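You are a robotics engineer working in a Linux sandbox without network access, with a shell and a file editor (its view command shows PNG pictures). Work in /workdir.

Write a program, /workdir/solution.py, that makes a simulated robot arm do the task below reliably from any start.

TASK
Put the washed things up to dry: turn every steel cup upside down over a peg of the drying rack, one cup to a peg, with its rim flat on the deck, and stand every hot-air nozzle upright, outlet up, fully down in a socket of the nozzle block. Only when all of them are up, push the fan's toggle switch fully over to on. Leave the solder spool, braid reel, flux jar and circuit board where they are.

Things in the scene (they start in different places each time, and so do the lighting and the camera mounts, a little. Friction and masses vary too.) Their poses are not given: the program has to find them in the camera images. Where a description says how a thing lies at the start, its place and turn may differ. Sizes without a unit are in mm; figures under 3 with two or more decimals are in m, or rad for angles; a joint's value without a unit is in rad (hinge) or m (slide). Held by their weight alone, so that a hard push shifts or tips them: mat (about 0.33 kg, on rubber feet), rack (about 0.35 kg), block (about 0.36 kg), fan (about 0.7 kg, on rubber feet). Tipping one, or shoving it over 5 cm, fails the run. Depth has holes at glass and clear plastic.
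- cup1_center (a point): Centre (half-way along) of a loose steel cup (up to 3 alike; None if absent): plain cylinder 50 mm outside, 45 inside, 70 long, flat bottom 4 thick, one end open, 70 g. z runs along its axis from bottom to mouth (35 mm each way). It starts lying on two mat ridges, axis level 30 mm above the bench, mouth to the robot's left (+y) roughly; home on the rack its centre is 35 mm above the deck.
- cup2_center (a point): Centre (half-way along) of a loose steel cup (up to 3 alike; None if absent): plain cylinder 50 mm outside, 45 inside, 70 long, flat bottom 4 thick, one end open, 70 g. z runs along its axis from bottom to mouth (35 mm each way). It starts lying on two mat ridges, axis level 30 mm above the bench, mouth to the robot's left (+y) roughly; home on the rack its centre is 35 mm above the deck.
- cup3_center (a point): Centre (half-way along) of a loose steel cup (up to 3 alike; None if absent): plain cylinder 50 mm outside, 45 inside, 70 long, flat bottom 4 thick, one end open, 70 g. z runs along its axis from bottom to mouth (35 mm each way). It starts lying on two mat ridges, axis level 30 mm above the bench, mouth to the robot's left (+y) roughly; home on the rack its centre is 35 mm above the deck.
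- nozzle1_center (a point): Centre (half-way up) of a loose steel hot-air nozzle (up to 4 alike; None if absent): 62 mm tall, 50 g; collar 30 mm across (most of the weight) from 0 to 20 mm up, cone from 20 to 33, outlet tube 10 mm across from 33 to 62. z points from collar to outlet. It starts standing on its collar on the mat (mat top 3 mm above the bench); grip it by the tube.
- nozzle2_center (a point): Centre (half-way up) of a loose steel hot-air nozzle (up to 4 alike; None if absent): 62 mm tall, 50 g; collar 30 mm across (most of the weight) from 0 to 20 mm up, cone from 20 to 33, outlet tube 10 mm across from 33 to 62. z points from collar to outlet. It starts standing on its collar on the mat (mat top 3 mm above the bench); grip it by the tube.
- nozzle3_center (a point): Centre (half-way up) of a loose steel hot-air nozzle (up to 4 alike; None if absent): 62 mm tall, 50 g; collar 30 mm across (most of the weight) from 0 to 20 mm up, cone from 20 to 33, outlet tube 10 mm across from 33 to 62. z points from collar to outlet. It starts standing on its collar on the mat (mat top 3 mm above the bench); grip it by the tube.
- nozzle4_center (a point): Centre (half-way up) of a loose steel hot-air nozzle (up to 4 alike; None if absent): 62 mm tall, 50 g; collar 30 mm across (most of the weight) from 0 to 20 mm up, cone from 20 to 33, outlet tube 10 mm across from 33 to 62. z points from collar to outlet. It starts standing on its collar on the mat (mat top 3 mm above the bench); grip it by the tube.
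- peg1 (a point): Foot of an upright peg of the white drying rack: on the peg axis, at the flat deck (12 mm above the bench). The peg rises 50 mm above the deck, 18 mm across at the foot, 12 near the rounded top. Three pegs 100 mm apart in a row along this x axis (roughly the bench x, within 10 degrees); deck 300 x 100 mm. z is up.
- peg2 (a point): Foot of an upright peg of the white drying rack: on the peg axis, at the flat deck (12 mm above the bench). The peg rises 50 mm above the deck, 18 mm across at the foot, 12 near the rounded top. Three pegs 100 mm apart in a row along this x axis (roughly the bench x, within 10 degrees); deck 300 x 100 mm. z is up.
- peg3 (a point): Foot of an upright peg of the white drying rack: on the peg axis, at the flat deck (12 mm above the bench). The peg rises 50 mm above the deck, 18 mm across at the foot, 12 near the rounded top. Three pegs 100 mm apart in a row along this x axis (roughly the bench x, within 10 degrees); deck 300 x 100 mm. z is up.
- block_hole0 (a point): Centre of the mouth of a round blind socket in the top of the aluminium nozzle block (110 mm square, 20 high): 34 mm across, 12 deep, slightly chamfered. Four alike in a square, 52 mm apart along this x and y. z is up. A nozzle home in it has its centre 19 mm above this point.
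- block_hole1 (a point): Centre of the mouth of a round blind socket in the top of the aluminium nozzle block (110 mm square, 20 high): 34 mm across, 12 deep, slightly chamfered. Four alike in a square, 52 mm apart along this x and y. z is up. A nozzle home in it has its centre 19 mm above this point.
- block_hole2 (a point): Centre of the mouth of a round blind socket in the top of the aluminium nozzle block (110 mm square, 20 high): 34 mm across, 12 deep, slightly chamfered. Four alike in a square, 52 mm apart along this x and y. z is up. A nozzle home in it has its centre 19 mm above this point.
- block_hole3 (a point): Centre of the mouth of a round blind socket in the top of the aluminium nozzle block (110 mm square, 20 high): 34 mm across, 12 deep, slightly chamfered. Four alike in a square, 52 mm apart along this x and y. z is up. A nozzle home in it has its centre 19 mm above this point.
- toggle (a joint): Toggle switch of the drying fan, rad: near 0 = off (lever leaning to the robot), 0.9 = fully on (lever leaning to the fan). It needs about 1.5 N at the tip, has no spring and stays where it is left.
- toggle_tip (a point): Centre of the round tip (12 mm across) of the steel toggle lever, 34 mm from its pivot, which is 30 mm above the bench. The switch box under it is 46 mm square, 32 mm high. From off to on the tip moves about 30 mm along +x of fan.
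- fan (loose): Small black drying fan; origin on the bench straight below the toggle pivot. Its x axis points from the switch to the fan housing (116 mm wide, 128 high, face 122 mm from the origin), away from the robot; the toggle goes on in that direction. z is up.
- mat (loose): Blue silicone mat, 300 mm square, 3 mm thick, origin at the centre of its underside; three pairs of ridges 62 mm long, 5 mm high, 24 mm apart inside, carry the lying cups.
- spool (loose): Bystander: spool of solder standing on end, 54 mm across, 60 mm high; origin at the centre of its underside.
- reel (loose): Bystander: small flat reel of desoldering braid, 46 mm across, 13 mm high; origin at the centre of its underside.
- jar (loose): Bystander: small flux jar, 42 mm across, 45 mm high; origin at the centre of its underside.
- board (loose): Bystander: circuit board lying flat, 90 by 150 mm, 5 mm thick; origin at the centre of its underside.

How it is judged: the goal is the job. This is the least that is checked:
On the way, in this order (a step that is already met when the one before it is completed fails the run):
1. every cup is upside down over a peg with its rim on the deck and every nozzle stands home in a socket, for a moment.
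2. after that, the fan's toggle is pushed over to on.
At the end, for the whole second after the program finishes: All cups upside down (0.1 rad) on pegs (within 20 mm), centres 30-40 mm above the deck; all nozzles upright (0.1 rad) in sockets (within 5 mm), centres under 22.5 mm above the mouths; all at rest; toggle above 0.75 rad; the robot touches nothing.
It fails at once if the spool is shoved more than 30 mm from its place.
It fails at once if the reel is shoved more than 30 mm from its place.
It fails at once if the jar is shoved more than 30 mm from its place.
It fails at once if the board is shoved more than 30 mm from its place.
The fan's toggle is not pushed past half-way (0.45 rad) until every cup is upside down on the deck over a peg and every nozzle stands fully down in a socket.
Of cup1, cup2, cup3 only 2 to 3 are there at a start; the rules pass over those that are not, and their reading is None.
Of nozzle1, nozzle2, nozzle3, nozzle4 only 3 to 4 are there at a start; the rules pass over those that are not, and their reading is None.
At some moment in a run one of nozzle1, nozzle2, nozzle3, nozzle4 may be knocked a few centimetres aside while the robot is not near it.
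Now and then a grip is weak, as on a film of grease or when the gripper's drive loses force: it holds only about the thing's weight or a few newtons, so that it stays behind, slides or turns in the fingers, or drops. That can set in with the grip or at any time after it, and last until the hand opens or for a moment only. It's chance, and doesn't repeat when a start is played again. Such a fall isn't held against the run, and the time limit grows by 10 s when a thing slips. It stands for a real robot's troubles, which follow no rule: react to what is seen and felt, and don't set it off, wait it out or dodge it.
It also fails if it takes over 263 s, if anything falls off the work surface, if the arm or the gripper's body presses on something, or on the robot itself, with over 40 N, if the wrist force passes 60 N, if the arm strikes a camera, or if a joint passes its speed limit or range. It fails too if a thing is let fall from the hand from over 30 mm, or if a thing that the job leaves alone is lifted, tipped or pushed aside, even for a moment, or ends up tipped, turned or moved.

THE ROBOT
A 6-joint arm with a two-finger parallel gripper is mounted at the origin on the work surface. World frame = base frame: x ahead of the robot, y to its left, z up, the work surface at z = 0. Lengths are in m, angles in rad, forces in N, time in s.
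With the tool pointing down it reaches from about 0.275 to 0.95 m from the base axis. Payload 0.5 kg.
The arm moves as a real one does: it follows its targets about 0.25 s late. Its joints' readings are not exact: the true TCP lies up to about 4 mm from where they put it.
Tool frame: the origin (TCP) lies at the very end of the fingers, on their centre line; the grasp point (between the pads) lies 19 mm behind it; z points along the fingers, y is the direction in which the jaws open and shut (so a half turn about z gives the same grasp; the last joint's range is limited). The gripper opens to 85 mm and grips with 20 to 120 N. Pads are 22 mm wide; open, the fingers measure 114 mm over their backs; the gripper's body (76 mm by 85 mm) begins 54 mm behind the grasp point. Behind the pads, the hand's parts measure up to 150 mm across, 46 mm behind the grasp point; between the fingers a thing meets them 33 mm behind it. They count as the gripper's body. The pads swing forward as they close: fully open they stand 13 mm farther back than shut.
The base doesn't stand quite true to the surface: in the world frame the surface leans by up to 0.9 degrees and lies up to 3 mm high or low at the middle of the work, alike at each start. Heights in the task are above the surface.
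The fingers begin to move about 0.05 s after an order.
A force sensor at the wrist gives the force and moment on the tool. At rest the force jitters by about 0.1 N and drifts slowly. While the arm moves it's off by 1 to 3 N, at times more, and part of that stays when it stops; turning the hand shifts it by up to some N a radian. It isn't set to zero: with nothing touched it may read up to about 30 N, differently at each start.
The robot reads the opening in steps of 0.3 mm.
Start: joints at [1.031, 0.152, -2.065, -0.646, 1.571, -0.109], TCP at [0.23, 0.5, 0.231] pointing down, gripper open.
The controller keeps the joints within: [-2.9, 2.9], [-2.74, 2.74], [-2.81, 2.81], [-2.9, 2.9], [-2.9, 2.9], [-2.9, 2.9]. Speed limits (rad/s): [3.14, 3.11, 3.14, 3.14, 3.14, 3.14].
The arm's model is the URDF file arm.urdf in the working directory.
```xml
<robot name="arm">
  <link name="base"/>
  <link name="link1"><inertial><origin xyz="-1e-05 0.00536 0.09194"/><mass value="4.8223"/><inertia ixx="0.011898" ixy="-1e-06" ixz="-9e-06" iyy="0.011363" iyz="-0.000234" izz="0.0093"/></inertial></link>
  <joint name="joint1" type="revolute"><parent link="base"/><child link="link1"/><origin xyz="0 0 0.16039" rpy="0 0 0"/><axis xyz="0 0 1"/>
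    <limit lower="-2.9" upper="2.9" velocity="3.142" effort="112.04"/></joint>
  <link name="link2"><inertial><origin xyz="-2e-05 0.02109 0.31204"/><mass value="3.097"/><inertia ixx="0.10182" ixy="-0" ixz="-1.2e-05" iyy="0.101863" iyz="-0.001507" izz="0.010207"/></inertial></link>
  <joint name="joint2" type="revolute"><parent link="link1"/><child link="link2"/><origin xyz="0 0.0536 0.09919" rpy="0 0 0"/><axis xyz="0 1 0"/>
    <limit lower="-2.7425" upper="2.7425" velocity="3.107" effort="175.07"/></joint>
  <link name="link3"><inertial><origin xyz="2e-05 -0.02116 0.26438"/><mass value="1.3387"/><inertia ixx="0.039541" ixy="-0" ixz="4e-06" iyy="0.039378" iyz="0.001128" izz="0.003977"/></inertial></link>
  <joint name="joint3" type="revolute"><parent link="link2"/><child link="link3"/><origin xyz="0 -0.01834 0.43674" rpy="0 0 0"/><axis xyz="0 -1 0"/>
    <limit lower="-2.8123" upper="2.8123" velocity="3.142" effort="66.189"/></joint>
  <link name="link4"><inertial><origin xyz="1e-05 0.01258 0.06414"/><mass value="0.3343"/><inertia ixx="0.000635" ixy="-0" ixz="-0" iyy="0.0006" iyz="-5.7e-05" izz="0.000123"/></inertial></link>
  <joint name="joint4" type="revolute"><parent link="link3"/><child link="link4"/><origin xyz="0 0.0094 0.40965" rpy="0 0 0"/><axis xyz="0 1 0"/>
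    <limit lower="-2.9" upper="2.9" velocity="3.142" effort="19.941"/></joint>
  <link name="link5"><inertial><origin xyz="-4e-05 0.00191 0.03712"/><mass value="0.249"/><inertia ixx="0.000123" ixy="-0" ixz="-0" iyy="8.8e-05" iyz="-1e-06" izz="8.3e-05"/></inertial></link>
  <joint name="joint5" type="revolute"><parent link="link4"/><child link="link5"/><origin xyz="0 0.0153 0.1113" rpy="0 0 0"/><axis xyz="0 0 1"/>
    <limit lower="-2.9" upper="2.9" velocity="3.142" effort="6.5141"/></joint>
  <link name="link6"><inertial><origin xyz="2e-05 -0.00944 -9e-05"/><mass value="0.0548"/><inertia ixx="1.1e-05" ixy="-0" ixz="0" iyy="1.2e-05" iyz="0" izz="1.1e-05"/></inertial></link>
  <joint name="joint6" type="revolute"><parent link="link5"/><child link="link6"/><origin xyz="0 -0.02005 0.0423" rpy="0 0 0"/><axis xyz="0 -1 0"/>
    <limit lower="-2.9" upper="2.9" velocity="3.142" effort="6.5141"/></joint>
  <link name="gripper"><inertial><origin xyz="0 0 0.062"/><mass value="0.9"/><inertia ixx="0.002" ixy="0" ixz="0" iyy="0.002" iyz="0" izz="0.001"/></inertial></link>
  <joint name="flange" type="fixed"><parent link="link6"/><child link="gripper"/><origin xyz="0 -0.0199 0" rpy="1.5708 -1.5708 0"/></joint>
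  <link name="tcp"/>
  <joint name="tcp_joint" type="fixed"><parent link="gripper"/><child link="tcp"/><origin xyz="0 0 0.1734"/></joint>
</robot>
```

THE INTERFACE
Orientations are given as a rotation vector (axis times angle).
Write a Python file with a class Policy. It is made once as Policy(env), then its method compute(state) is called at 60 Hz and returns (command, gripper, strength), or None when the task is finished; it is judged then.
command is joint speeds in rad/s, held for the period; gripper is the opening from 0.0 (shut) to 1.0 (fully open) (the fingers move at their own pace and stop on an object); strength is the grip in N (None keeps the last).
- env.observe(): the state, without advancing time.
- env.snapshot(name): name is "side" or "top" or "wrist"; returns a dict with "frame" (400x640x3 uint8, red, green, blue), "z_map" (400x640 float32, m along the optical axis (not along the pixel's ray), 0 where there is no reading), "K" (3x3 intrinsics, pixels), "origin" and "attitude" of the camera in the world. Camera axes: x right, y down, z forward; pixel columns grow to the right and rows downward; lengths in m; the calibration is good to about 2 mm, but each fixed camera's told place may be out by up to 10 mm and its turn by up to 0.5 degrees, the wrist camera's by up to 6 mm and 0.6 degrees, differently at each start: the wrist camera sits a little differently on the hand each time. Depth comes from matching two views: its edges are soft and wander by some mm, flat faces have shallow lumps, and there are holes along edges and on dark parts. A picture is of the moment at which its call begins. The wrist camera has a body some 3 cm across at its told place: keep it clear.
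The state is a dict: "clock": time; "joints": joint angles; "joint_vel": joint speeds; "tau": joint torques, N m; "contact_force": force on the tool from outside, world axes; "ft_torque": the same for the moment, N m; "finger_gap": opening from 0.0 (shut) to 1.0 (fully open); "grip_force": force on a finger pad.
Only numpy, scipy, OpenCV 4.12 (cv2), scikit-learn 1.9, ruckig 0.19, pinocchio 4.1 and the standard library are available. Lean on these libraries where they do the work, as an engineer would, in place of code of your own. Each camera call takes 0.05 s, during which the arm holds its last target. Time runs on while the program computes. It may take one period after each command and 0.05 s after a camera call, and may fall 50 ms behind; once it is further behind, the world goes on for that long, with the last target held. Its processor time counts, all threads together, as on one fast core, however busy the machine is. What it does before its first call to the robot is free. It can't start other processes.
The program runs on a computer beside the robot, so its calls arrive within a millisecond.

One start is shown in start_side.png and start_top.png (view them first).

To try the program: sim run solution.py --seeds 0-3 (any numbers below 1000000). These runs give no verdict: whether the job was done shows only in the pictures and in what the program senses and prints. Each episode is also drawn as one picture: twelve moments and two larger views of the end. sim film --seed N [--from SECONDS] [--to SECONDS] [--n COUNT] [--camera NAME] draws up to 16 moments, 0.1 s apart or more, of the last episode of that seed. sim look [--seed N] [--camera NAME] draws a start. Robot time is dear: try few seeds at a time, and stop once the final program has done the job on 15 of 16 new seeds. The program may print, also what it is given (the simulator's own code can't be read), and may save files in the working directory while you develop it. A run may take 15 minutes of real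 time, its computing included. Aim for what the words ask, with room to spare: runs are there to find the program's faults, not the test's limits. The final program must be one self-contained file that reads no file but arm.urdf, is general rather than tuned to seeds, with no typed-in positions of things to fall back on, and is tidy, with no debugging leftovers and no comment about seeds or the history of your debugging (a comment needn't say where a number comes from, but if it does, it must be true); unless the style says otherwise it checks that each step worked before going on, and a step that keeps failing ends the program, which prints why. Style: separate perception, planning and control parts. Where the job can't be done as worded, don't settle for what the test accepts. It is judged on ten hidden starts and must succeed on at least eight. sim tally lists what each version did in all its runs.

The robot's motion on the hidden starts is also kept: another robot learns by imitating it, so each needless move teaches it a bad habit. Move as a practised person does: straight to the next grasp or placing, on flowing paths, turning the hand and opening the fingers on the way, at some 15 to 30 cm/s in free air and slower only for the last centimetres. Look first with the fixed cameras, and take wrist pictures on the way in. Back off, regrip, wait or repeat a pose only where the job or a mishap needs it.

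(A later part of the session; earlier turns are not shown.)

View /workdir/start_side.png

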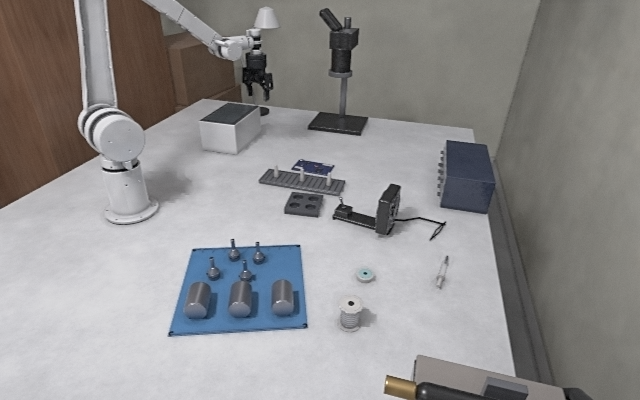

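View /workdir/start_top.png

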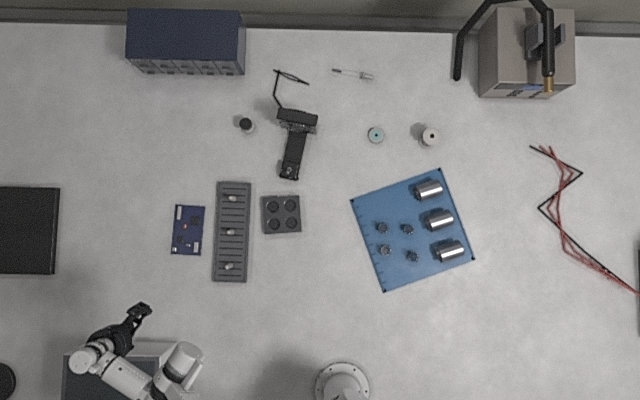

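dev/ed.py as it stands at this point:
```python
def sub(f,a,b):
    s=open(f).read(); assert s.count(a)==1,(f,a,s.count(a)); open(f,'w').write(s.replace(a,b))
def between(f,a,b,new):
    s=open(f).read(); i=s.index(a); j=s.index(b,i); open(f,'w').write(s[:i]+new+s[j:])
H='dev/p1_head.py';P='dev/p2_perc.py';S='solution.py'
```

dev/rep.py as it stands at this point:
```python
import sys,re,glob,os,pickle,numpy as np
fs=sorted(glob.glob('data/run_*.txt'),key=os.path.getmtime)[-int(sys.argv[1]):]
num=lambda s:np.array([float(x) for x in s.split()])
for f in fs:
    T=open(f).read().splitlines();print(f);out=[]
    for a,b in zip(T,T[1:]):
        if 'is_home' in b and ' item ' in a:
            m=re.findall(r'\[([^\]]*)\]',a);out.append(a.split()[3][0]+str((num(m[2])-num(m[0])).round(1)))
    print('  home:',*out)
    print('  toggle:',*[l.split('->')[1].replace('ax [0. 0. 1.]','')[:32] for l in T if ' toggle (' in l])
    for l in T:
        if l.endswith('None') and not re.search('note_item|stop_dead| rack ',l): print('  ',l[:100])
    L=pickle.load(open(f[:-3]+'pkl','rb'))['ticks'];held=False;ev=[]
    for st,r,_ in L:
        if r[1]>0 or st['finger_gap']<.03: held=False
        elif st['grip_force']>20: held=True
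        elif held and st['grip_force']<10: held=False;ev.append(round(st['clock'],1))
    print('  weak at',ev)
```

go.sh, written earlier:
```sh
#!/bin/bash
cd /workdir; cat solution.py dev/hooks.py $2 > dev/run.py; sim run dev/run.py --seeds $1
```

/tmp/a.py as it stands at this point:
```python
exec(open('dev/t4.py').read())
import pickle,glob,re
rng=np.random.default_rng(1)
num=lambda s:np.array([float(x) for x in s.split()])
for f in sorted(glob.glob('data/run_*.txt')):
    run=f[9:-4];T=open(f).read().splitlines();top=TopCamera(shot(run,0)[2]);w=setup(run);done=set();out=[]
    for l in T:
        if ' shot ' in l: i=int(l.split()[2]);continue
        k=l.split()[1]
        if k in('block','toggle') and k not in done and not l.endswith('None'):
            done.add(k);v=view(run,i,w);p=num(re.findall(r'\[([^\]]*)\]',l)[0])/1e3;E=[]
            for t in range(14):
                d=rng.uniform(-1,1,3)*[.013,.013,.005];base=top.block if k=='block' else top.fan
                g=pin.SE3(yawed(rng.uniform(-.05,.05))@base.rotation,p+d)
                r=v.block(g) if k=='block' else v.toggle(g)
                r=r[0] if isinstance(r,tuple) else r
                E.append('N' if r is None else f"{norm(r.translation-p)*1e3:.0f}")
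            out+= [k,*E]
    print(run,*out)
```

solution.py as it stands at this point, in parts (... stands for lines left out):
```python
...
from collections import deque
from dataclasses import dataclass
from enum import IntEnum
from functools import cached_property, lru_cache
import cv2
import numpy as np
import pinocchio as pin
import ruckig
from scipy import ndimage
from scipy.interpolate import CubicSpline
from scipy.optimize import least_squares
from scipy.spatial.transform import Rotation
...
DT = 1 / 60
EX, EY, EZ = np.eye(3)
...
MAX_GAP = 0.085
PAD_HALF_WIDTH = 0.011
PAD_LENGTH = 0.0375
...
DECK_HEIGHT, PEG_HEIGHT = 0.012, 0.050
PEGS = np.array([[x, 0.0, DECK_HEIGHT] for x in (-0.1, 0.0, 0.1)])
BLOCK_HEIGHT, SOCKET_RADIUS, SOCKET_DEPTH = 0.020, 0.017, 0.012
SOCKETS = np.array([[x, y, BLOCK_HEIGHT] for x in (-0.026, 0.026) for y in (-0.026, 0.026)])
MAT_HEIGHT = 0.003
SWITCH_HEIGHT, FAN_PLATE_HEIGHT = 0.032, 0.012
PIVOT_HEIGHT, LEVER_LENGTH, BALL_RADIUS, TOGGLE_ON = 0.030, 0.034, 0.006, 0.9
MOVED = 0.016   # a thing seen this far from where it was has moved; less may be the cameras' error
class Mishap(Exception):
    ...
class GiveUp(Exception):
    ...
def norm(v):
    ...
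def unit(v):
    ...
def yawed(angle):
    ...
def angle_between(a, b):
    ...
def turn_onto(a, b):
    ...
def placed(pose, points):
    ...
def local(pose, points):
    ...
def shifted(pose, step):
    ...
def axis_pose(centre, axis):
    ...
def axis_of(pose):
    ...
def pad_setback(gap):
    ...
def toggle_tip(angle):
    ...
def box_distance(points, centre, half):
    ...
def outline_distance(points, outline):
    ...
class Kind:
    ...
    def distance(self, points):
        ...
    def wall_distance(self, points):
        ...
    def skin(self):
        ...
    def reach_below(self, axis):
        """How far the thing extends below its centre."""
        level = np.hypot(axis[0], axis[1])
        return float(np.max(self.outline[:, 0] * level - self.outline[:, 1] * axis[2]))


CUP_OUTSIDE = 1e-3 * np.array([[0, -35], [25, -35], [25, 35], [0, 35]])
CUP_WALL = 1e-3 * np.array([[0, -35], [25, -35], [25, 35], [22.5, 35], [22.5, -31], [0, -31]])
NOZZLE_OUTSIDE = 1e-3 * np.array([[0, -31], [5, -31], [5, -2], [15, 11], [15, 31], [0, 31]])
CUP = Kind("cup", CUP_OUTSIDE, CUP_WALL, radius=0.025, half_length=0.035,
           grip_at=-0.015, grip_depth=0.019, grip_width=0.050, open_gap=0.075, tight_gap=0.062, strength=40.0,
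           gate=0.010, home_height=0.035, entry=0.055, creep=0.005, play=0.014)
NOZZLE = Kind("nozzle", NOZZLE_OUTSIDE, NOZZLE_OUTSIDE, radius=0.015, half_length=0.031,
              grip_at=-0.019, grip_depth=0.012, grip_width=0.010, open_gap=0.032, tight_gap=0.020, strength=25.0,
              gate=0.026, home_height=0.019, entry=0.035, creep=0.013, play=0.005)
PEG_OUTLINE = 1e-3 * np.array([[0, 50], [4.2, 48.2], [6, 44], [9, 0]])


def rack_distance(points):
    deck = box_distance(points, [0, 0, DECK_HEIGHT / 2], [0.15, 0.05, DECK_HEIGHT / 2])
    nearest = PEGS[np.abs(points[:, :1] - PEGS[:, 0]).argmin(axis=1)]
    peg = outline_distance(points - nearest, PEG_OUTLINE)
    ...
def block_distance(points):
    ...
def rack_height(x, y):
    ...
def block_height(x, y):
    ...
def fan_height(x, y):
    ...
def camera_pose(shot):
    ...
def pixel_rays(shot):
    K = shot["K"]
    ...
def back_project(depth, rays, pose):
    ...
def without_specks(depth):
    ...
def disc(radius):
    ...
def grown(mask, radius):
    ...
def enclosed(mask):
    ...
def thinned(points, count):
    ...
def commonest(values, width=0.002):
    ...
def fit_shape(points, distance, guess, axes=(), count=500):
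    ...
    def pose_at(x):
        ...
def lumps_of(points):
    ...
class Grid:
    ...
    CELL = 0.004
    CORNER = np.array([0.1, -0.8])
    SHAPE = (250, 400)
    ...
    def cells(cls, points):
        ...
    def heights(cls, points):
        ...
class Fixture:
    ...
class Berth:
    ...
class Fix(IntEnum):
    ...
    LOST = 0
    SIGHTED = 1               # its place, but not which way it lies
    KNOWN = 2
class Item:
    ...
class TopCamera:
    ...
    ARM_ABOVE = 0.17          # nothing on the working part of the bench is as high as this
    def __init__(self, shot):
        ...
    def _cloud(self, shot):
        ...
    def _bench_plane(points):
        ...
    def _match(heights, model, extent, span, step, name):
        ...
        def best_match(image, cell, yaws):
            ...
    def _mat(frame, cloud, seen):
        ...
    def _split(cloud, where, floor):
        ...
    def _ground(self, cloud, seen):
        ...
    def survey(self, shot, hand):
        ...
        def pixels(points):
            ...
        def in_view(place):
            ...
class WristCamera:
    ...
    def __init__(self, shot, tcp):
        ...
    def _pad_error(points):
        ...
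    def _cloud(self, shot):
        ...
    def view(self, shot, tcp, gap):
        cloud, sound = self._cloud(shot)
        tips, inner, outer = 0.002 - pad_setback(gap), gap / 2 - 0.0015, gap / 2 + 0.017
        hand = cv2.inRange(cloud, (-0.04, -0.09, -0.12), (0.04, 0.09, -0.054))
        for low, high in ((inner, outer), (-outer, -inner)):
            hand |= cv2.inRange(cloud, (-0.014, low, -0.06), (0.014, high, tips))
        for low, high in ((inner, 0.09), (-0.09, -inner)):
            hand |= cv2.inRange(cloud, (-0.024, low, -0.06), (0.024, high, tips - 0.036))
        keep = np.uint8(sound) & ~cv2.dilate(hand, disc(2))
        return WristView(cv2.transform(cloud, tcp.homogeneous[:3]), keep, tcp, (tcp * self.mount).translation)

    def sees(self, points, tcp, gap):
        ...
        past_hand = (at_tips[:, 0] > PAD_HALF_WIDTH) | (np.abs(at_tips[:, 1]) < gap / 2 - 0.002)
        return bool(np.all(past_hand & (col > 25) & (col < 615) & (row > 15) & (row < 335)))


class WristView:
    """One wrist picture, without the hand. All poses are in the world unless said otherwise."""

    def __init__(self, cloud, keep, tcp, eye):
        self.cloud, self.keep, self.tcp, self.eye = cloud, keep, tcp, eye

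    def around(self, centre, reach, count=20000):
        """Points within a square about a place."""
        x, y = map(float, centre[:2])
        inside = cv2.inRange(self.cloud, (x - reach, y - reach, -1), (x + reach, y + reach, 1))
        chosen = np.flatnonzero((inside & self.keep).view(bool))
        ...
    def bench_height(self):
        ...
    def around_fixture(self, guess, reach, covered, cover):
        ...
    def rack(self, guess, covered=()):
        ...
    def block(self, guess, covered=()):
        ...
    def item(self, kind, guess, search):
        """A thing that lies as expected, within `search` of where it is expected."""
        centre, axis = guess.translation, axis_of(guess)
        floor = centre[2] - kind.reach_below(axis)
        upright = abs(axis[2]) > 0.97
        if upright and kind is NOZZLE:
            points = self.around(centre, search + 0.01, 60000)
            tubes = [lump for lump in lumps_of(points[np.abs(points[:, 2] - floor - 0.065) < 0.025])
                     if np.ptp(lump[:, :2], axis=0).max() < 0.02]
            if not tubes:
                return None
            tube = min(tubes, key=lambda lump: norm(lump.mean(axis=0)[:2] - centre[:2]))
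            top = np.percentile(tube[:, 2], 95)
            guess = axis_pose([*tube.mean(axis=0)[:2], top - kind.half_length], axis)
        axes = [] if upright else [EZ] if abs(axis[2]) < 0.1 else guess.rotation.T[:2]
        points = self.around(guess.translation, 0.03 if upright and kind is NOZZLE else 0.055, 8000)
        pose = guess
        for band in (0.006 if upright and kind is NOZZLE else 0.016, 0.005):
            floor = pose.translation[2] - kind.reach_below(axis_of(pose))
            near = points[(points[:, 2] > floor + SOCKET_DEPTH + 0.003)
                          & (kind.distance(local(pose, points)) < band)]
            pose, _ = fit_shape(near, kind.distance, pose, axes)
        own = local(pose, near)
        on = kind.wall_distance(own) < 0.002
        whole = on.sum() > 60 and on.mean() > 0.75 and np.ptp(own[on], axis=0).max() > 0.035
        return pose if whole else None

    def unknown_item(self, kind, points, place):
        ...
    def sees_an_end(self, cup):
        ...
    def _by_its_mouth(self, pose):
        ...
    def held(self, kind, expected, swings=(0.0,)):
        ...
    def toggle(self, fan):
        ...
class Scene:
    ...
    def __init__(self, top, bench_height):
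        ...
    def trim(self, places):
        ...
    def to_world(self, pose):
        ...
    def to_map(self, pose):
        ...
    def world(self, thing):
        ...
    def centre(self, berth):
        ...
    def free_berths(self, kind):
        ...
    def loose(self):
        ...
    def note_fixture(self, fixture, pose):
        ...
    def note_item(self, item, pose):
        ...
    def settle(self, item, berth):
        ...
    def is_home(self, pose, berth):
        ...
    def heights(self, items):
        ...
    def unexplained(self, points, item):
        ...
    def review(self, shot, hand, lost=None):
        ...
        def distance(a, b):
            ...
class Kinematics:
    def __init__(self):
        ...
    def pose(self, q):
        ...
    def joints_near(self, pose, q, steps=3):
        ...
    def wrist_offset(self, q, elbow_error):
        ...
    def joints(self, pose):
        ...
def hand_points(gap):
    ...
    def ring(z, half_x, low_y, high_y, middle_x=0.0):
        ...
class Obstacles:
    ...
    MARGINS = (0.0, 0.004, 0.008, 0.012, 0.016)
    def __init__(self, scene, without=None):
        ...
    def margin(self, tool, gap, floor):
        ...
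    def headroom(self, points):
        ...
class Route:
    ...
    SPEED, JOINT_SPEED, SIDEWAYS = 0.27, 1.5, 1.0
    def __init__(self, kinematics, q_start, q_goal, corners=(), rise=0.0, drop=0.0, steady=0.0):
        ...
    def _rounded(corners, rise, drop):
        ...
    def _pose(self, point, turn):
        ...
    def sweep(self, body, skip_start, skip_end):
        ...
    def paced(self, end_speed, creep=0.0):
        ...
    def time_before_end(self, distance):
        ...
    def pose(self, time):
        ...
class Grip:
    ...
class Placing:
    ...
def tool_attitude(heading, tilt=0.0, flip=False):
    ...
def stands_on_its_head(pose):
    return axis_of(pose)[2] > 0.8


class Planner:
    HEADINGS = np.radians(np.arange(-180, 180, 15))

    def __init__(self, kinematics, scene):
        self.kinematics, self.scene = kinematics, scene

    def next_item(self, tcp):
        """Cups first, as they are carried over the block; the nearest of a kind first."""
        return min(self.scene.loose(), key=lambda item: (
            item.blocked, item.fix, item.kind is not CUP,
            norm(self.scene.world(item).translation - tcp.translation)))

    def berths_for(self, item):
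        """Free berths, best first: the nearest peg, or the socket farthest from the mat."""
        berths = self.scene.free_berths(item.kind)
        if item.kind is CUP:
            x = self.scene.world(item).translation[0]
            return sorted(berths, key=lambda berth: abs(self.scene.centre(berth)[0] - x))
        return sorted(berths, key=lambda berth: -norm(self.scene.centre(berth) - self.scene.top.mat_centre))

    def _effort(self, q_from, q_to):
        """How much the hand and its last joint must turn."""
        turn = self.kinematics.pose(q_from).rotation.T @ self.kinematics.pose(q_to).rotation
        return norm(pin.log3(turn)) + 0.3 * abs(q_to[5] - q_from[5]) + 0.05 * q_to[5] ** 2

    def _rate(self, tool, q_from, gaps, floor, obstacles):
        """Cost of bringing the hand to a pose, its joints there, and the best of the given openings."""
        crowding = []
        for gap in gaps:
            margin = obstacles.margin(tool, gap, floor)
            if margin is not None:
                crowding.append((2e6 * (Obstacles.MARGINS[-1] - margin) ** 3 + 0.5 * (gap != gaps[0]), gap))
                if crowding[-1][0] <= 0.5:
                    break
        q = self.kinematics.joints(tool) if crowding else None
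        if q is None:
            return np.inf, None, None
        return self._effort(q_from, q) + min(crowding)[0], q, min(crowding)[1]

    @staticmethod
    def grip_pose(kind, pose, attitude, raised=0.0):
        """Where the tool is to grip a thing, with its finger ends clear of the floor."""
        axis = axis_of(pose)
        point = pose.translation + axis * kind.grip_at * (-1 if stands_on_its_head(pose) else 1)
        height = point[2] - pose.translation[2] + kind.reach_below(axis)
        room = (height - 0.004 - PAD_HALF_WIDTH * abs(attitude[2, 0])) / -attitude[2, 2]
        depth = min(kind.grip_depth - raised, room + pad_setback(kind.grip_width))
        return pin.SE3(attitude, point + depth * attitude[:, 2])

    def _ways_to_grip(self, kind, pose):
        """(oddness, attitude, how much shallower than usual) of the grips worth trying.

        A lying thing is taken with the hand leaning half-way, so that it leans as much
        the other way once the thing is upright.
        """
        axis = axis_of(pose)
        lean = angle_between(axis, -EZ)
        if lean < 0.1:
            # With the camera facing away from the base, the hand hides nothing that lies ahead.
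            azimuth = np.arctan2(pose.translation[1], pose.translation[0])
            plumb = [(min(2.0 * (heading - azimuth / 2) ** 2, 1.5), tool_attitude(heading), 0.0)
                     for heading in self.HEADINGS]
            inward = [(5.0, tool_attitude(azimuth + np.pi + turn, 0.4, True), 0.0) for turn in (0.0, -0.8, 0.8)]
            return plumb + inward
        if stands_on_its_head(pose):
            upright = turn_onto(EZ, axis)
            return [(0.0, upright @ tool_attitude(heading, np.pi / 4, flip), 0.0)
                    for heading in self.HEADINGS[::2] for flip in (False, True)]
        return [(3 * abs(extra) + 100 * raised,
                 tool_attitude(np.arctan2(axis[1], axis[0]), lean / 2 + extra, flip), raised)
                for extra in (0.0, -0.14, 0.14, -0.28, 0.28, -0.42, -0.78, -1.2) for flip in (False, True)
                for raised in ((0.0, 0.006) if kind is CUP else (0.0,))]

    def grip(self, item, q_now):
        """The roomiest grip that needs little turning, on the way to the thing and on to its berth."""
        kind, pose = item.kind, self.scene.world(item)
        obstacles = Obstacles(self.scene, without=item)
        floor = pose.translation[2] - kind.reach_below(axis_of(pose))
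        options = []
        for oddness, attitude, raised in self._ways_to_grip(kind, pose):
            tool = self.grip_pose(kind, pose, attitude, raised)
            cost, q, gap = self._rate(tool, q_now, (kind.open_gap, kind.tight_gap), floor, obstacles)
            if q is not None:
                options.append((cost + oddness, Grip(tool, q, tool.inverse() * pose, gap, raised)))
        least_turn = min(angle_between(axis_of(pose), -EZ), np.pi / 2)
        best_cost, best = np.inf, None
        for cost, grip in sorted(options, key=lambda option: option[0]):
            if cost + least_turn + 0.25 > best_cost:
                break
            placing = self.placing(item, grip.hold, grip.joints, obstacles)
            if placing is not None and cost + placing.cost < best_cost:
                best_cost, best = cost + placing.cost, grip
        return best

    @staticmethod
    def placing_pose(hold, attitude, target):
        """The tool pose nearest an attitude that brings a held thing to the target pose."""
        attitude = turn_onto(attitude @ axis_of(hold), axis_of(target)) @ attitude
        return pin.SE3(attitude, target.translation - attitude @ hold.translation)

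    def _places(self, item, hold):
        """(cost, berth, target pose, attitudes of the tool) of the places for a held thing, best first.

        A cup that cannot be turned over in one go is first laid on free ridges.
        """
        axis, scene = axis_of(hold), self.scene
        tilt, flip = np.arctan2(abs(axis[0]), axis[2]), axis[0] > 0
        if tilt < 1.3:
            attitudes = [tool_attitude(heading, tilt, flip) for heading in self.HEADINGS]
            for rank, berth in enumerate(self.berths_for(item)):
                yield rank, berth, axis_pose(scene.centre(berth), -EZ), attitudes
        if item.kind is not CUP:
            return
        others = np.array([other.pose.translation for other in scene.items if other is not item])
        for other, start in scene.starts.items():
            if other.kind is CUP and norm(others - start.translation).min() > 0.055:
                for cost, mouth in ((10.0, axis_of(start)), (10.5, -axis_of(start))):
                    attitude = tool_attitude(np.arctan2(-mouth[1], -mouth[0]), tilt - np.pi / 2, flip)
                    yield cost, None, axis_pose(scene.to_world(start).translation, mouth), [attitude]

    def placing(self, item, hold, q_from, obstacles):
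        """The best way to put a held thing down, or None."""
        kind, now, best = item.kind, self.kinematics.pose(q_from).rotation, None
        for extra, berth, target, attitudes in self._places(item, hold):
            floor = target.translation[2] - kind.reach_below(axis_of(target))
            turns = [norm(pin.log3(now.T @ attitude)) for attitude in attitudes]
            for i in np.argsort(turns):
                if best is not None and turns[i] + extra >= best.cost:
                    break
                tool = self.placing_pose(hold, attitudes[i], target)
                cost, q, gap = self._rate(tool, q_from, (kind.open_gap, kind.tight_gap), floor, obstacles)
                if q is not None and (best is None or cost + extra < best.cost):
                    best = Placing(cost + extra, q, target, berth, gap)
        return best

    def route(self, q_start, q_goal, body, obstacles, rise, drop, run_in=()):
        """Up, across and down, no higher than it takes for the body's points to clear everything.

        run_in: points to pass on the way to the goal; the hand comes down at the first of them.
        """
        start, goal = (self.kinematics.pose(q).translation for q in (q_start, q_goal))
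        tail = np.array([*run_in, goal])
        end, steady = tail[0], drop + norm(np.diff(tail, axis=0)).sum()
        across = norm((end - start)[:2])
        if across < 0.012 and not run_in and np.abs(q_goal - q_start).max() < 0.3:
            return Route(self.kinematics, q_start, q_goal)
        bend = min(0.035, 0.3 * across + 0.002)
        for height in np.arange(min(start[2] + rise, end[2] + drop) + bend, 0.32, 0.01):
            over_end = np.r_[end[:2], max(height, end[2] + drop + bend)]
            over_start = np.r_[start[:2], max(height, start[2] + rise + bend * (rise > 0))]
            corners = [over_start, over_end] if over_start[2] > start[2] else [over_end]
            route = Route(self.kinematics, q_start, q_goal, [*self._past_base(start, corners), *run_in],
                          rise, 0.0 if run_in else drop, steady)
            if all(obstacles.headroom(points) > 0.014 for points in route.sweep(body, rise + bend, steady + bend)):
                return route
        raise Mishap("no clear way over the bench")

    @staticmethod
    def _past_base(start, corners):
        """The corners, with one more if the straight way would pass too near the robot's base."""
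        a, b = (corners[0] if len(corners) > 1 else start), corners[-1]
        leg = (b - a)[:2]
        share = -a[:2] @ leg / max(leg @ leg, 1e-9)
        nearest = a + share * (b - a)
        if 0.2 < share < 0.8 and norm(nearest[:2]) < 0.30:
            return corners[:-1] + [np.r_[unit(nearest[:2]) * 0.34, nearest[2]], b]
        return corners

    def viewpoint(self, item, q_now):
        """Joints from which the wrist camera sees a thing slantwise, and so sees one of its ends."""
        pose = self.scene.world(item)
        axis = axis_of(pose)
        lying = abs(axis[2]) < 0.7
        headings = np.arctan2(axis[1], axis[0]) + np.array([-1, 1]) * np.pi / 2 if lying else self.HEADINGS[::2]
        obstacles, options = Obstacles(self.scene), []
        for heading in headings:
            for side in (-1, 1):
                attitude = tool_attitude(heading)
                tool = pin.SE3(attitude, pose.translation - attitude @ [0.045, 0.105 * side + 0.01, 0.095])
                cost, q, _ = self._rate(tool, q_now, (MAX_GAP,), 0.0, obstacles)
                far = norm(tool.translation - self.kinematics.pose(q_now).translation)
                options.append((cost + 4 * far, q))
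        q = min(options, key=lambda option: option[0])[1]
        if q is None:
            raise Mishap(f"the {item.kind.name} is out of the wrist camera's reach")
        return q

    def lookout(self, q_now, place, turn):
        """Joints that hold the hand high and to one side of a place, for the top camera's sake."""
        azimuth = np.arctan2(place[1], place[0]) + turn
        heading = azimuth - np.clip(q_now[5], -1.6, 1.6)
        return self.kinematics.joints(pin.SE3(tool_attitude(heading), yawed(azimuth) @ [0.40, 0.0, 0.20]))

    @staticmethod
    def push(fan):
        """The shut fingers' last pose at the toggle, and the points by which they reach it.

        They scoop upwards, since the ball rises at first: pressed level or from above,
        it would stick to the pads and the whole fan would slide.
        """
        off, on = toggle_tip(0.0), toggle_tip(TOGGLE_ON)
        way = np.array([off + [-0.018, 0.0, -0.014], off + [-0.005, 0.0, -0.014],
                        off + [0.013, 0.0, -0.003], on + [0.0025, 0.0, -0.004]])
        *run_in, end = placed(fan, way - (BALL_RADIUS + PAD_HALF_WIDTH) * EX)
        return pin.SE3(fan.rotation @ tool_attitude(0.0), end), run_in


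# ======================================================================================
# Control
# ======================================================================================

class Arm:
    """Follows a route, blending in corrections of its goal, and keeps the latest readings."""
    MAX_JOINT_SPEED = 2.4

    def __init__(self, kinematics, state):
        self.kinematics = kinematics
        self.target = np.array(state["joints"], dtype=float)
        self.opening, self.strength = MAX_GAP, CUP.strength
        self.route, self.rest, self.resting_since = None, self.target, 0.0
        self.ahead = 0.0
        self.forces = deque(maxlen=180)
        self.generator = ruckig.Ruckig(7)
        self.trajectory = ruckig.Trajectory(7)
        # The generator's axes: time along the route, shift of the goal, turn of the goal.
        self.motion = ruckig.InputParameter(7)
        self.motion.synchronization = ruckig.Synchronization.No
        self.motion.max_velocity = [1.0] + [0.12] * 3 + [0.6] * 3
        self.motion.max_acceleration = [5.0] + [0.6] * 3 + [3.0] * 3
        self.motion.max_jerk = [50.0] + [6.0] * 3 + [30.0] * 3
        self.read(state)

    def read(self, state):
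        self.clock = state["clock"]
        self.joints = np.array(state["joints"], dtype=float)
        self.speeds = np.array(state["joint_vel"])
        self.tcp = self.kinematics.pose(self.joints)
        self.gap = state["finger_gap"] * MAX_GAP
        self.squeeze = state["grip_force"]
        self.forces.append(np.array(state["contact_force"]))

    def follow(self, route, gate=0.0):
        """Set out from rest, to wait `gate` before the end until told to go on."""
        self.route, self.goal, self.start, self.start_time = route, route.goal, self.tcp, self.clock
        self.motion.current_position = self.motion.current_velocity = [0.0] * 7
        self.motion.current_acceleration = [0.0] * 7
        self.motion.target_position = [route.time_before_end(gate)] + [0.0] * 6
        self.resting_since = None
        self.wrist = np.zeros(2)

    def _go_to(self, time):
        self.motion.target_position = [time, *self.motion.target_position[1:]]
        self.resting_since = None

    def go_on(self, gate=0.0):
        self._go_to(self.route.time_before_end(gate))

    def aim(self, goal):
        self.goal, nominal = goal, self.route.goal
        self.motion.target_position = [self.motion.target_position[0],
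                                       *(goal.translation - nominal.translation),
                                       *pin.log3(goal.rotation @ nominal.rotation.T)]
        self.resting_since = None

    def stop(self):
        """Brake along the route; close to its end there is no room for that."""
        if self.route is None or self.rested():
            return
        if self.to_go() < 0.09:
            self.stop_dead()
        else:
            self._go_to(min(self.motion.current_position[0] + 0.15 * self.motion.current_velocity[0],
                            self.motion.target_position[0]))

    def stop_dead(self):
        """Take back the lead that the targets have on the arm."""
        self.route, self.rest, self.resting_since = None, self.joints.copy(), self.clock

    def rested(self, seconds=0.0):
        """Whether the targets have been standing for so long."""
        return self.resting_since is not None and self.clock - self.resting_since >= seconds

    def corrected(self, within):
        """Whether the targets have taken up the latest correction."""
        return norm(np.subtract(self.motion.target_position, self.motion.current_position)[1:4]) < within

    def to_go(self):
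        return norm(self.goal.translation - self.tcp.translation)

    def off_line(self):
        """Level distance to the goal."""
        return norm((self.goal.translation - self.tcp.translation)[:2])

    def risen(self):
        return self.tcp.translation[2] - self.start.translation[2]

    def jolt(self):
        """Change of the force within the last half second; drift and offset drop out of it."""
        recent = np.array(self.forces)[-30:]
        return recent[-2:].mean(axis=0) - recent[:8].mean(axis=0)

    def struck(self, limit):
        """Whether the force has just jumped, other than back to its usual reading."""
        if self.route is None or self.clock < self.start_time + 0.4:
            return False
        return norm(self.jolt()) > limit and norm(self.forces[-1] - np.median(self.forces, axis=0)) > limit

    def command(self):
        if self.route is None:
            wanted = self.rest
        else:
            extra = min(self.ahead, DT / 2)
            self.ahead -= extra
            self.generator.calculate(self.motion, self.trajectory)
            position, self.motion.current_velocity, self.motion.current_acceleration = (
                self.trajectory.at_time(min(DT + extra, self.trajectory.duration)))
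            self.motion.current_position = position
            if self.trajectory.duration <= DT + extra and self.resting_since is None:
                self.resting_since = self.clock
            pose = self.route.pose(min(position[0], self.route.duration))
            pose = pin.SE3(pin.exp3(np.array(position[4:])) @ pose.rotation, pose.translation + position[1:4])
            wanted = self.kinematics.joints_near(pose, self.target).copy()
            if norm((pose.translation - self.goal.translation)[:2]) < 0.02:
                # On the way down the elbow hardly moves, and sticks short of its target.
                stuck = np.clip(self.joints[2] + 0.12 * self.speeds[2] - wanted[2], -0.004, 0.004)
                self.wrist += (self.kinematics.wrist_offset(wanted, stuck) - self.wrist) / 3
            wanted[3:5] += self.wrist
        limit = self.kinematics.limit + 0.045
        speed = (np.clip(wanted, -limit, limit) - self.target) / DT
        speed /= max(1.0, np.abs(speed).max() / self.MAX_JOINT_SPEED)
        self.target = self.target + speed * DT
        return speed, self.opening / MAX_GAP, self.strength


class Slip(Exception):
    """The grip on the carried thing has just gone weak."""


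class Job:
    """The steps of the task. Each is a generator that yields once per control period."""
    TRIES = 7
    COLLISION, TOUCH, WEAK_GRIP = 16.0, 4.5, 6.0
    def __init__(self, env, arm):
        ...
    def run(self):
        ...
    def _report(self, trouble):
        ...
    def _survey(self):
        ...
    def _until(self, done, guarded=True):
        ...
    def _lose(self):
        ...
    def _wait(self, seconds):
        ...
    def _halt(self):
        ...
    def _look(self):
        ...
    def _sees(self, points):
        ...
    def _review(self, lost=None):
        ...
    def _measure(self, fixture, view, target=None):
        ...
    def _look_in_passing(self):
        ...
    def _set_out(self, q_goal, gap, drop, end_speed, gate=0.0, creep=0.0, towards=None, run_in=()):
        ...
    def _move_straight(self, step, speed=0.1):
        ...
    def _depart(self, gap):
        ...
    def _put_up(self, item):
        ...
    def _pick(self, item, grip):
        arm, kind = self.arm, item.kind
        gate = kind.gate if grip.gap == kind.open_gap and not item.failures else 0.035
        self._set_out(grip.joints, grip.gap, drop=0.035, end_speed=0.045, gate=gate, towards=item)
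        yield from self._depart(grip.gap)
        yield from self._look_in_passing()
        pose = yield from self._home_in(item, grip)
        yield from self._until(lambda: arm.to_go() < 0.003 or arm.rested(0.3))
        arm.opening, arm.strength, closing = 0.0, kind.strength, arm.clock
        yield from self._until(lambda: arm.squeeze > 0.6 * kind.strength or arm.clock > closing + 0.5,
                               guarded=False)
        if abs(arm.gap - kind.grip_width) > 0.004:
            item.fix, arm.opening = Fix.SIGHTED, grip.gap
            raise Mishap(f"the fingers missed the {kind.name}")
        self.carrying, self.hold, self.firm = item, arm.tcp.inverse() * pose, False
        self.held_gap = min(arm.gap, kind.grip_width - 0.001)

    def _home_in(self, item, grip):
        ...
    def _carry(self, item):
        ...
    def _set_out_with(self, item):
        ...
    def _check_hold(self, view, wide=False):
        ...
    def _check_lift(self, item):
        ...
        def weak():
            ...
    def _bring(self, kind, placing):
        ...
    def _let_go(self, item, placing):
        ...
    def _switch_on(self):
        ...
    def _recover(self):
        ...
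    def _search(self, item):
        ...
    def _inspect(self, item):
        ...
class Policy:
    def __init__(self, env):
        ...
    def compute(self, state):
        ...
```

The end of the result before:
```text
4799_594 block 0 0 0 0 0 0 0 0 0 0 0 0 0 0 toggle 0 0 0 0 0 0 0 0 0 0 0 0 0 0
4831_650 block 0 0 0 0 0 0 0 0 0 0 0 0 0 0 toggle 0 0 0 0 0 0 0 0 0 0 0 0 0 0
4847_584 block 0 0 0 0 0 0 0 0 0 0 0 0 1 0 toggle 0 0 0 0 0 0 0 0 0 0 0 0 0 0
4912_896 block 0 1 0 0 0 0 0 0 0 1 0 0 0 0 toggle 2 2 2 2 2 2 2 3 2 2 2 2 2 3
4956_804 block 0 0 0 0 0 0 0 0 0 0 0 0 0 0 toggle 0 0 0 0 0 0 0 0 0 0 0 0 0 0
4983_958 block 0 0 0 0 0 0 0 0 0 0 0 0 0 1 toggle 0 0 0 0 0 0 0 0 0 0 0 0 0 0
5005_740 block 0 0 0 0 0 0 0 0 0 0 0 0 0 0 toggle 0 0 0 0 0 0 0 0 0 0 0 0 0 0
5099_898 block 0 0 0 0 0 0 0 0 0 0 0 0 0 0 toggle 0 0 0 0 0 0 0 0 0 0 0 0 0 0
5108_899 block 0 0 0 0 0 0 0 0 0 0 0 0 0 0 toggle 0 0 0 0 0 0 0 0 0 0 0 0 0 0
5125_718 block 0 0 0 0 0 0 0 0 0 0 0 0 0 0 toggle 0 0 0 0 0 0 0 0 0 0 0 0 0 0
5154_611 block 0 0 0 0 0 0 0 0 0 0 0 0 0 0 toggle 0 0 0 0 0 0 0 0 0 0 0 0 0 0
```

```bash
cd /workdir && cat > /tmp/a.py <<'E'
exec(open('dev/t4.py').read())
import pickle,glob,re
num=lambda s:np.array([float(x) for x in s.split()])
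for f in sorted(glob.glob('data/run_*.txt')):
    run=f[9:-4];T=open(f).read().splitlines();w=setup(run);seq=[]
    for l in T:
        if ' shot ' in l: i=int(l.split()[2]);continue
        k=l.split()[1]
        if l.endswith('None'): continue
        m=[num(x) for x in re.findall(r'\[([^\]]*)\]',l)] if k in('item','held') else None
        if k=='item' and ' cup ' in l and abs(m[1][2])<.1:
            v=view(run,i,w);p=axis_pose(m[2]/1e3,m[3]);P=v.around(p.translation,.06,8000);o=local(p,P);on=(np.abs(norm(o[:,:2])-.025)<.002)&(np.abs(o[:,2])<.05)&(P[:,2]>p.translation[2]-.005)
            seq.append(f"[move {(m[2]-m[0])@m[3]:.1f} ext {np.percentile(o[on,2],.5)*1e3:.0f} {np.percentile(o[on,2],99.5)*1e3:.0f} eye {local(p,v.eye)[2]*1e3:.0f}]")
        if k=='held' and seq: print(run,*seq,'held',f"{(m[2]-m[0])@m[3]:.1f}");seq=[]
E
python /tmp/a.py
```

```text
4799_594 [move -4.3 ext -35 32 eye -99] [move 0.0 ext -36 28 eye -142] held 0.3
4799_594 [move 0.9 ext -35 32 eye -102] [move 0.1 ext -36 29 eye -145] held 0.3
4799_594 [move 2.9 ext -31 35 eye 52] held 1.7
4799_594 [move -2.5 ext -30 34 eye -41] held 0.7
4831_650 [move 1.5 ext -35 32 eye -45] held 0.1
4831_650 [move 0.8 ext -35 32 eye -44] held -0.1
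4847_584 [move 3.9 ext -35 32 eye -47] held -0.6
4847_584 [move -0.7 ext -35 31 eye -18] held -0.9
4847_584 [move 1.4 ext -30 35 eye 46] held 1.9
4847_584 [move -0.8 ext -35 32 eye -42] held -0.6
4912_896 [move 5.5 ext -35 32 eye -49] held 0.1
4912_896 [move 0.5 ext -35 32 eye -44] held -0.4
4956_804 [move 3.3 ext -35 32 eye -47] held -0.4
4956_804 [move 3.1 ext -35 32 eye -23] held -0.7
4956_804 [move -1.3 ext -32 32 eye -42] held 0.2
4983_958 [move 7.0 ext -32 24 eye 26] [move -8.3 ext -34 32 eye 13] held -0.3
4983_958 [move -0.5 ext -23 35 eye -45] [move 2.3 ext -34 32 eye -54] held -0.9
4983_958 [move 0.1 ext -35 33 eye -110] [move 1.2 ext -36 29 eye -158] held 0.1
5005_740 [move 1.0 ext -35 32 eye -43] [move 0.6 ext -35 32 eye -49] [move 1.6 ext -35 33 eye -51] held 0.2
5005_740 [move 2.9 ext -32 34 eye 30] held 1.2
5005_740 [move 0.1 ext -37 34 eye -105] [move 0.1 ext -36 28 eye -157] held -0.5
5099_898 [move 4.4 ext -35 26 eye -48] held -6.3
5099_898 [move 3.1 ext -35 32 eye -48] [move -7.1 ext -35 32 eye -48] held -0.4
5099_898 [move 2.7 ext -36 29 eye 1] held -3.7
5099_898 [move -3.7 ext -28 34 eye -40] [move 2.1 ext -35 32 eye -56] [move 0.7 ext -35 32 eye -55] held 0.2
5108_899 [move 0.0 ext -34 32 eye -44] held -0.9
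5108_899 [move 0.8 ext -35 31 eye 92] [move -0.1 ext -34 32 eye 62] held -2.1
5108_899 [move 1.2 ext -30 36 eye 55] held 0.3
5108_899 [move -4.1 ext -35 32 eye -96] [move -0.2 ext -35 29 eye -136] held -0.2
5125_718 [move -0.1 ext -35 32 eye -43] held -0.7
5125_718 [move 2.0 ext -35 32 eye -43] held -0.5
5154_611 [move -2.1 ext -33 30 eye -42] held -2.3
5154_611 [move 2.3 ext -35 32 eye -22] held -0.3
5154_611 [move -0.1 ext -34 31 eye -44] [move -1.5 ext -35 32 eye -52] [move -0.9 ext -35 32 eye -53] held 0.2
```

```bash
cd /workdir && cat > /tmp/e.py <<'E'
import sys; sys.path.insert(0,'dev')
from ed import *
sub(S,'''        return WristView(cv2.transform(cloud, tcp.homogeneous[:3]), keep, tcp, (tcp * self.mount).translation)
''','''        return WristView(self, cv2.transform(cloud, tcp.homogeneous[:3]), keep, tcp, gap)
''')
sub(S,'''    def __init__(self, cloud, keep, tcp, eye):
        self.cloud, self.keep, self.tcp, self.eye = cloud, keep, tcp, eye
''','''    def __init__(self, camera, cloud, keep, tcp, gap):
        self.camera, self.cloud, self.keep, self.tcp, self.gap = camera, cloud, keep, tcp, gap
        self.eye = (tcp * camera.mount).translation
''')
sub(S,'''        return pose if whole else None
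''','''        if not whole:
            return None
        return self._by_its_rim(pose, points) if kind is CUP and abs(axis[2]) < 0.1 else pose

    def _by_its_rim(self, pose, points):
        """Slide a lying cup along its axis to where its wall ends, unless its bottom shows."""
        own = local(pose, points[points[:, 2] > pose.translation[2] - 0.005])
        off_axis, along = norm(own[:, :2]), own[:, 2]
        wall = (np.abs(off_axis - CUP.radius) < 0.002) & (np.abs(along) < 0.05)
        bottom = (off_axis < 0.02) & (np.abs(along + CUP.half_length) < 0.002)
        rim = placed(pose, CUP.half_length * EZ) + CUP.radius * EZ
        if bottom.sum() > 50 or wall.sum() < 50 or not self.camera.sees(rim[None], self.tcp, self.gap):
            return pose
        soft_edge = 0.0025
        return shifted(pose, (np.percentile(along[wall], 99.5) + soft_edge - CUP.half_length) * axis_of(pose))
''')
E
python /tmp/e.py; cat > /tmp/a.py <<'E'
exec(open('dev/t4.py').read())
import pickle,glob,re
num=lambda s:np.array([float(x) for x in s.split()])
for f in sorted(glob.glob('data/run_*.txt')):
    run=f[9:-4];T=open(f).read().splitlines();w=setup(run);seq=[]
    for l in T:
        if ' shot ' in l: i=int(l.split()[2]);continue
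        k=l.split()[1]
        if l.endswith('None'): continue
        m=[num(x) for x in re.findall(r'\[([^\]]*)\]',l)] if k in('item','held') else None
        if k=='item' and ' cup ' in l and abs(m[1][2])<.1:
            v=view(run,i,w);seq.append(([v.item(CUP,axis_pose((m[0]+d*m[1])/1e3,m[1]),.06) for d in(-8,0,8)],m))
        if k=='held' and seq:
            mm=seq[-1][1];true=mm[2]+mm[3]*((m[2]-m[0])@m[3])
            print(run,*[str([None if p is None else round(float((p.translation*1e3-true)@mm[3])) for p in s[0]]) for s in seq]);seq=[]
E
python /tmp/a.py
```

```text
4799_594 [0, 0, 0] [0, 0, 0]
4799_594 [0, 0, 0] [0, 0, 0]
4799_594 [1, 1, 1]
4799_594 [1, 1, 0]
4831_650 [0, 0, 0]
4831_650 [0, 0, 0]
4847_584 [0, 0, 0]
4847_584 [-1, -1, -1]
4847_584 [1, 1, 1]
4847_584 [0, 0, 0]
4912_896 [0, 0, 0]
4912_896 [0, 0, 0]
4956_804 [0, 0, 0]
4956_804 [0, 0, 0]
4956_804 [0, 0, 0]
4983_958 [0, 0, 0] [0, 0, 0]
4983_958 [1, 1, 1] [0, 0, 0]
4983_958 [-1, -1, -1] [0, 0, 0]
5005_740 [-3, -3, -3] [-2, -2, -2] [0, 0, 0]
5005_740 [0, 0, 0]
5005_740 [1, 0, 0] [0, 0, 0]
5099_898 [0, 0, 0]
5099_898 [11, 10, 10] [0, 0, 0]
5099_898 [0, 0, 0]
5099_898 [-1, -1, -1] [-1, -1, -1] [-1, -1, -1]
5108_899 [0, 0, 0]
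5108_899 [1, 1, 1] [2, 2, 2]
5108_899 [3, 3, 3]
5108_899 [0, 0, 1] [0, 0, 0]
5125_718 [0, 0, 0]
5125_718 [0, 0, 0]
5154_611 [0, 0, 0]
5154_611 [0, -1, 0]
5154_611 [0, 0, 0] [0, 0, 1] [0, 0, 0]
```

```bash
cd /workdir && python -m pyflakes solution.py 2>&1 | head; awk 'length>110{print FILENAME":"NR": "length}' solution.py; python - <<'E'
import ast,re,collections
s=open('solution.py').read();t=ast.parse(s)
names=set()
for n in ast.walk(t):
    if isinstance(n,(ast.FunctionDef,ast.ClassDef)):names.add(n.name)
    if isinstance(n,ast.Name) and isinstance(n.ctx,ast.Store):names.add(n.id)
    if isinstance(n,ast.Attribute) and isinstance(n.ctx,ast.Store):names.add(n.attr)
    if isinstance(n,ast.arg):names.add(n.arg)
    if isinstance(n,ast.alias):names.add((n.asname or n.name).split('.')[-1])
loads=collections.Counter([n.id for n in ast.walk(t) if isinstance(n,ast.Name) and isinstance(n.ctx,ast.Load)]+[n.attr for n in ast.walk(t) if isinstance(n,ast.Attribute) and isinstance(n.ctx,ast.Load)])
print([n for n in names if not loads[n]])
for f in ast.walk(t):
    if isinstance(f,ast.FunctionDef):
        st={n.id for n in ast.walk(f) if isinstance(n,ast.Name) and isinstance(n.ctx,ast.Store)}|{a.arg for a in f.args.args}
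        ld={n.id for n in ast.walk(f) if isinstance(n,ast.Name) and isinstance(n.ctx,ast.Load)}
        if st-ld-{'_','self'}:print(f.name,st-ld)
E
```

```text
solution.py:175: 113
solution.py:621: 111
solution.py:858: 111
solution.py:983: 113
solution.py:1129: 112
solution.py:1220: 115
solution.py:1240: 112
solution.py:1659: 112
['__init__', 'Policy', 'compute', 'synchronization', 'max_velocity', 'max_jerk', 'current_acceleration', '_', 'max_acceleration']
```

```bash
cd /workdir && for n in 175 621 858 983 1129 1220 1240 1659; do sed -n "${n},$((n+1))p" solution.py; done
```

```text
              grip_at=-0.019, grip_depth=0.012, grip_width=0.010, open_gap=0.032, tight_gap=0.020, strength=25.0,
              gate=0.026, home_height=0.019, entry=0.035, creep=0.013, play=0.005)
        behind = 0.006 * (pegs - self.eye) / norm(pegs - self.eye)[:, None]     # from a peg's face to its axis
        guess = shifted(guess, np.median(off_peg + behind, axis=0) * [1, 1, 0])
            if match is not None and distance(match, item) < (item.kind.radius + 0.01 if item.home else MOVED):
                found.remove(match)
        line = self._rounded([kinematics.pose(q_start).translation, *corners, self.goal.translation], rise, drop)
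        along = np.r_[0.0, np.cumsum(norm(np.diff(line, axis=0)) + 1e-9)]
            inward = [(5.0, tool_attitude(azimuth + np.pi + turn, 0.4, True), 0.0) for turn in (0.0, -0.8, 0.8)]
            return plumb + inward
            if all(obstacles.headroom(points) > 0.014 for points in route.sweep(body, rise + bend, steady + bend)):
                return route
        headings = np.arctan2(axis[1], axis[0]) + np.array([-1, 1]) * np.pi / 2 if lying else self.HEADINGS[::2]
        obstacles, options = Obstacles(self.scene), []
        self._set_out(placing.joints, kind.grip_width, drop=kind.entry, end_speed=0.03, gate=kind.creep + 0.012,
                      creep=kind.creep if arm.squeeze > self.WEAK_GRIP else 0.045)
```

```bash
cd /workdir && cat > /tmp/e.py <<'E'
import sys; sys.path.insert(0,'dev')
from ed import *
between(S,'CUP = Kind(','PEG_OUTLINE =','''CUP = Kind("cup", CUP_OUTSIDE, CUP_WALL, radius=0.025, half_length=0.035,
           grip_at=-0.015, grip_depth=0.019, grip_width=0.050, open_gap=0.075, tight_gap=0.062,
           strength=40.0, gate=0.010, home_height=0.035, entry=0.055, creep=0.005, play=0.014)
NOZZLE = Kind("nozzle", NOZZLE_OUTSIDE, NOZZLE_OUTSIDE, radius=0.015, half_length=0.031,
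              grip_at=-0.019, grip_depth=0.012, grip_width=0.010, open_gap=0.032, tight_gap=0.020,
              strength=25.0, gate=0.026, home_height=0.019, entry=0.035, creep=0.013, play=0.005)
''')
sub(S,'''        behind = 0.006 * (pegs - self.eye) / norm(pegs - self.eye)[:, None]     # from a peg's face to its axis
        guess = shifted(guess, np.median(off_peg + behind, axis=0) * [1, 1, 0])''','''        face_to_axis = 0.006 * (pegs - self.eye) / norm(pegs - self.eye)[:, None]
        guess = shifted(guess, np.median(off_peg + face_to_axis, axis=0) * [1, 1, 0])''')
sub(S,'''            if match is not None and distance(match, item) < (item.kind.radius + 0.01 if item.home else MOVED):
''','''            same_place = item.kind.radius + 0.01 if item.home else MOVED
            if match is not None and distance(match, item) < same_place:
''')
sub(S,'''        line = self._rounded([kinematics.pose(q_start).translation, *corners, self.goal.translation], rise, drop)
''','''        start = kinematics.pose(q_start)
        line = self._rounded([start.translation, *corners, self.goal.translation], rise, drop)
''')
sub(S,'''0.4, True), 0.0) for turn in (0.0, -0.8, 0.8)]''','''0.4, True), 0.0)
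                      for turn in (0.0, -0.8, 0.8)]''')
sub(S,'''            if all(obstacles.headroom(points) > 0.014 for points in route.sweep(body, rise + bend, steady + bend)):
''','''            swept = route.sweep(body, rise + bend, steady + bend)
            if all(obstacles.headroom(points) > 0.014 for points in swept):
''')
sub(S,'''        lying = abs(axis[2]) < 0.7
        headings = np.arctan2(axis[1], axis[0]) + np.array([-1, 1]) * np.pi / 2 if lying else self.HEADINGS[::2]
''','''        across = np.arctan2(axis[1], axis[0]) + np.array([-1, 1]) * np.pi / 2
        headings = across if abs(axis[2]) < 0.7 else self.HEADINGS[::2]
''')
sub(S,'''        self._set_out(placing.joints, kind.grip_width, drop=kind.entry, end_speed=0.03, gate=kind.creep + 0.012,
                      creep=''','''        self._set_out(placing.joints, kind.grip_width, drop=kind.entry, end_speed=0.03,
                      gate=kind.creep + 0.012, creep=''')
sub(S,'''kind.strength, arm.clock
''','''kind.strength, arm.clock
        yield
        self._review()
''')
sub(S,'''            # With the camera facing away from the base, the hand hides nothing that lies ahead.
''','''            # With the camera facing away from the base, the hand hides nothing that lies ahead.
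            # Close to the base, only a hand that points inwards can reach.
''')
sub(S,'''    """The grip on the carried thing has just gone weak."""''','''    """The grip on the carried thing has just gone weak."""''')
E
python /tmp/e.py; awk 'length>110{print NR}' solution.py; dev/go.sh 100-103; python dev/rep.py 4
```

```text
seed 100: ran (43.25 s, 0.5 s of it while the program computed)
  peaks (forces smoothed over 0.04 s; joint_speed as a share of its limit): {'wrist_N': 9.51, 'joint_speed': 0.39}
  printed:
    Everything is up and the fan is on.
    /workdir/data/run_5055_466.pkl at 41.5
seed 101: ran (43.69 s, 0.36 s of it while the program computed)
  peaks (forces smoothed over 0.04 s; joint_speed as a share of its limit): {'wrist_N': 7.66, 'joint_speed': 0.36}
  printed:
    Everything is up and the fan is on.
    /workdir/data/run_4908_663.pkl at 42.0
seed 102: ran (39.91 s, 0.44 s of it while the program computed)
  peaks (forces smoothed over 0.04 s; joint_speed as a share of its limit): {'wrist_N': 8.66, 'joint_speed': 0.38}
  printed:
    13.2 s: the grip on the cup does not hold
    21.4 s: the grip on the nozzle does not hold
    Everything is up and the fan is on.
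    /workdir/data/run_4896_553.pkl at 38.2
seed 103: ran (47.08 s, 0.5 s of it while the program computed)
  peaks (forces smoothed over 0.04 s; joint_speed as a share of its limit): {'wrist_N': 8.49, 'joint_speed': 0.35}
  printed:
    Everything is up and the fan is on.
    /workdir/data/run_4975_668.pkl at 45.3
seed 100 drawn, picture: /workdir/pics/film_81_100.png
seed 101 drawn, picture: /workdir/pics/film_81_101.png
seed 102 drawn, picture: /workdir/pics/film_81_102.png
seed 103 drawn, picture: /workdir/pics/film_81_103.png
4 run
data/run_4896_553.txt
  home: c[0.1 2.1 0. ] c[0.9 0.6 0. ] n[ 0.   0.  -0.8] n[ 1.2  0.  -0.5] n[-0.4 -1.4 -0.7]
  toggle:  [579.1 106.6  -0.2]  0.01816981  [581.6 106.6  -0. ]  0.88948596
  weak at []
data/run_4908_663.txt
  home: c[-1.1 -0.2  0.1] c[-0.1  2.7 -0.7] n[-0.6 -0.1 -0.9] n[-0.3 -0.3 -0.9] n[ 0.3  0.9 -0.9]
  toggle:  [698.8 124.8  -1.2]  0.02983669  [699.8 122.1  -0.7]  0.89150953
  weak at []
data/run_4975_668.txt
  home: c[ 0.2  1.1 -0.1] c[ 1.   0.6 -0.3] c[ 0.2  0.7 -0.2] n[-0.1  0.  -0.8] n[ 0.8 -0.5 -1.1] n[ 1.1  1.1 -0.6]
  toggle:  [686.   -1.7  -2.3]  0.04317039  [687.5  -4.2  -1.7]  0.89802416
  weak at []
data/run_5055_466.txt
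  home: c[ 1.2  1.  -1. ] c[0.7 0.8 0. ] n[ 1.  -0.7 -0.9] n[ 1.   0.2 -0.8] n[ 0.4  0.5 -0.7] n[ 1.6  0.7 -0.8]
  toggle:  [707.8  99.5  -1.3]  0.08264714  [710.8  97.1  -1.1]  0.89458538
  weak at []
```

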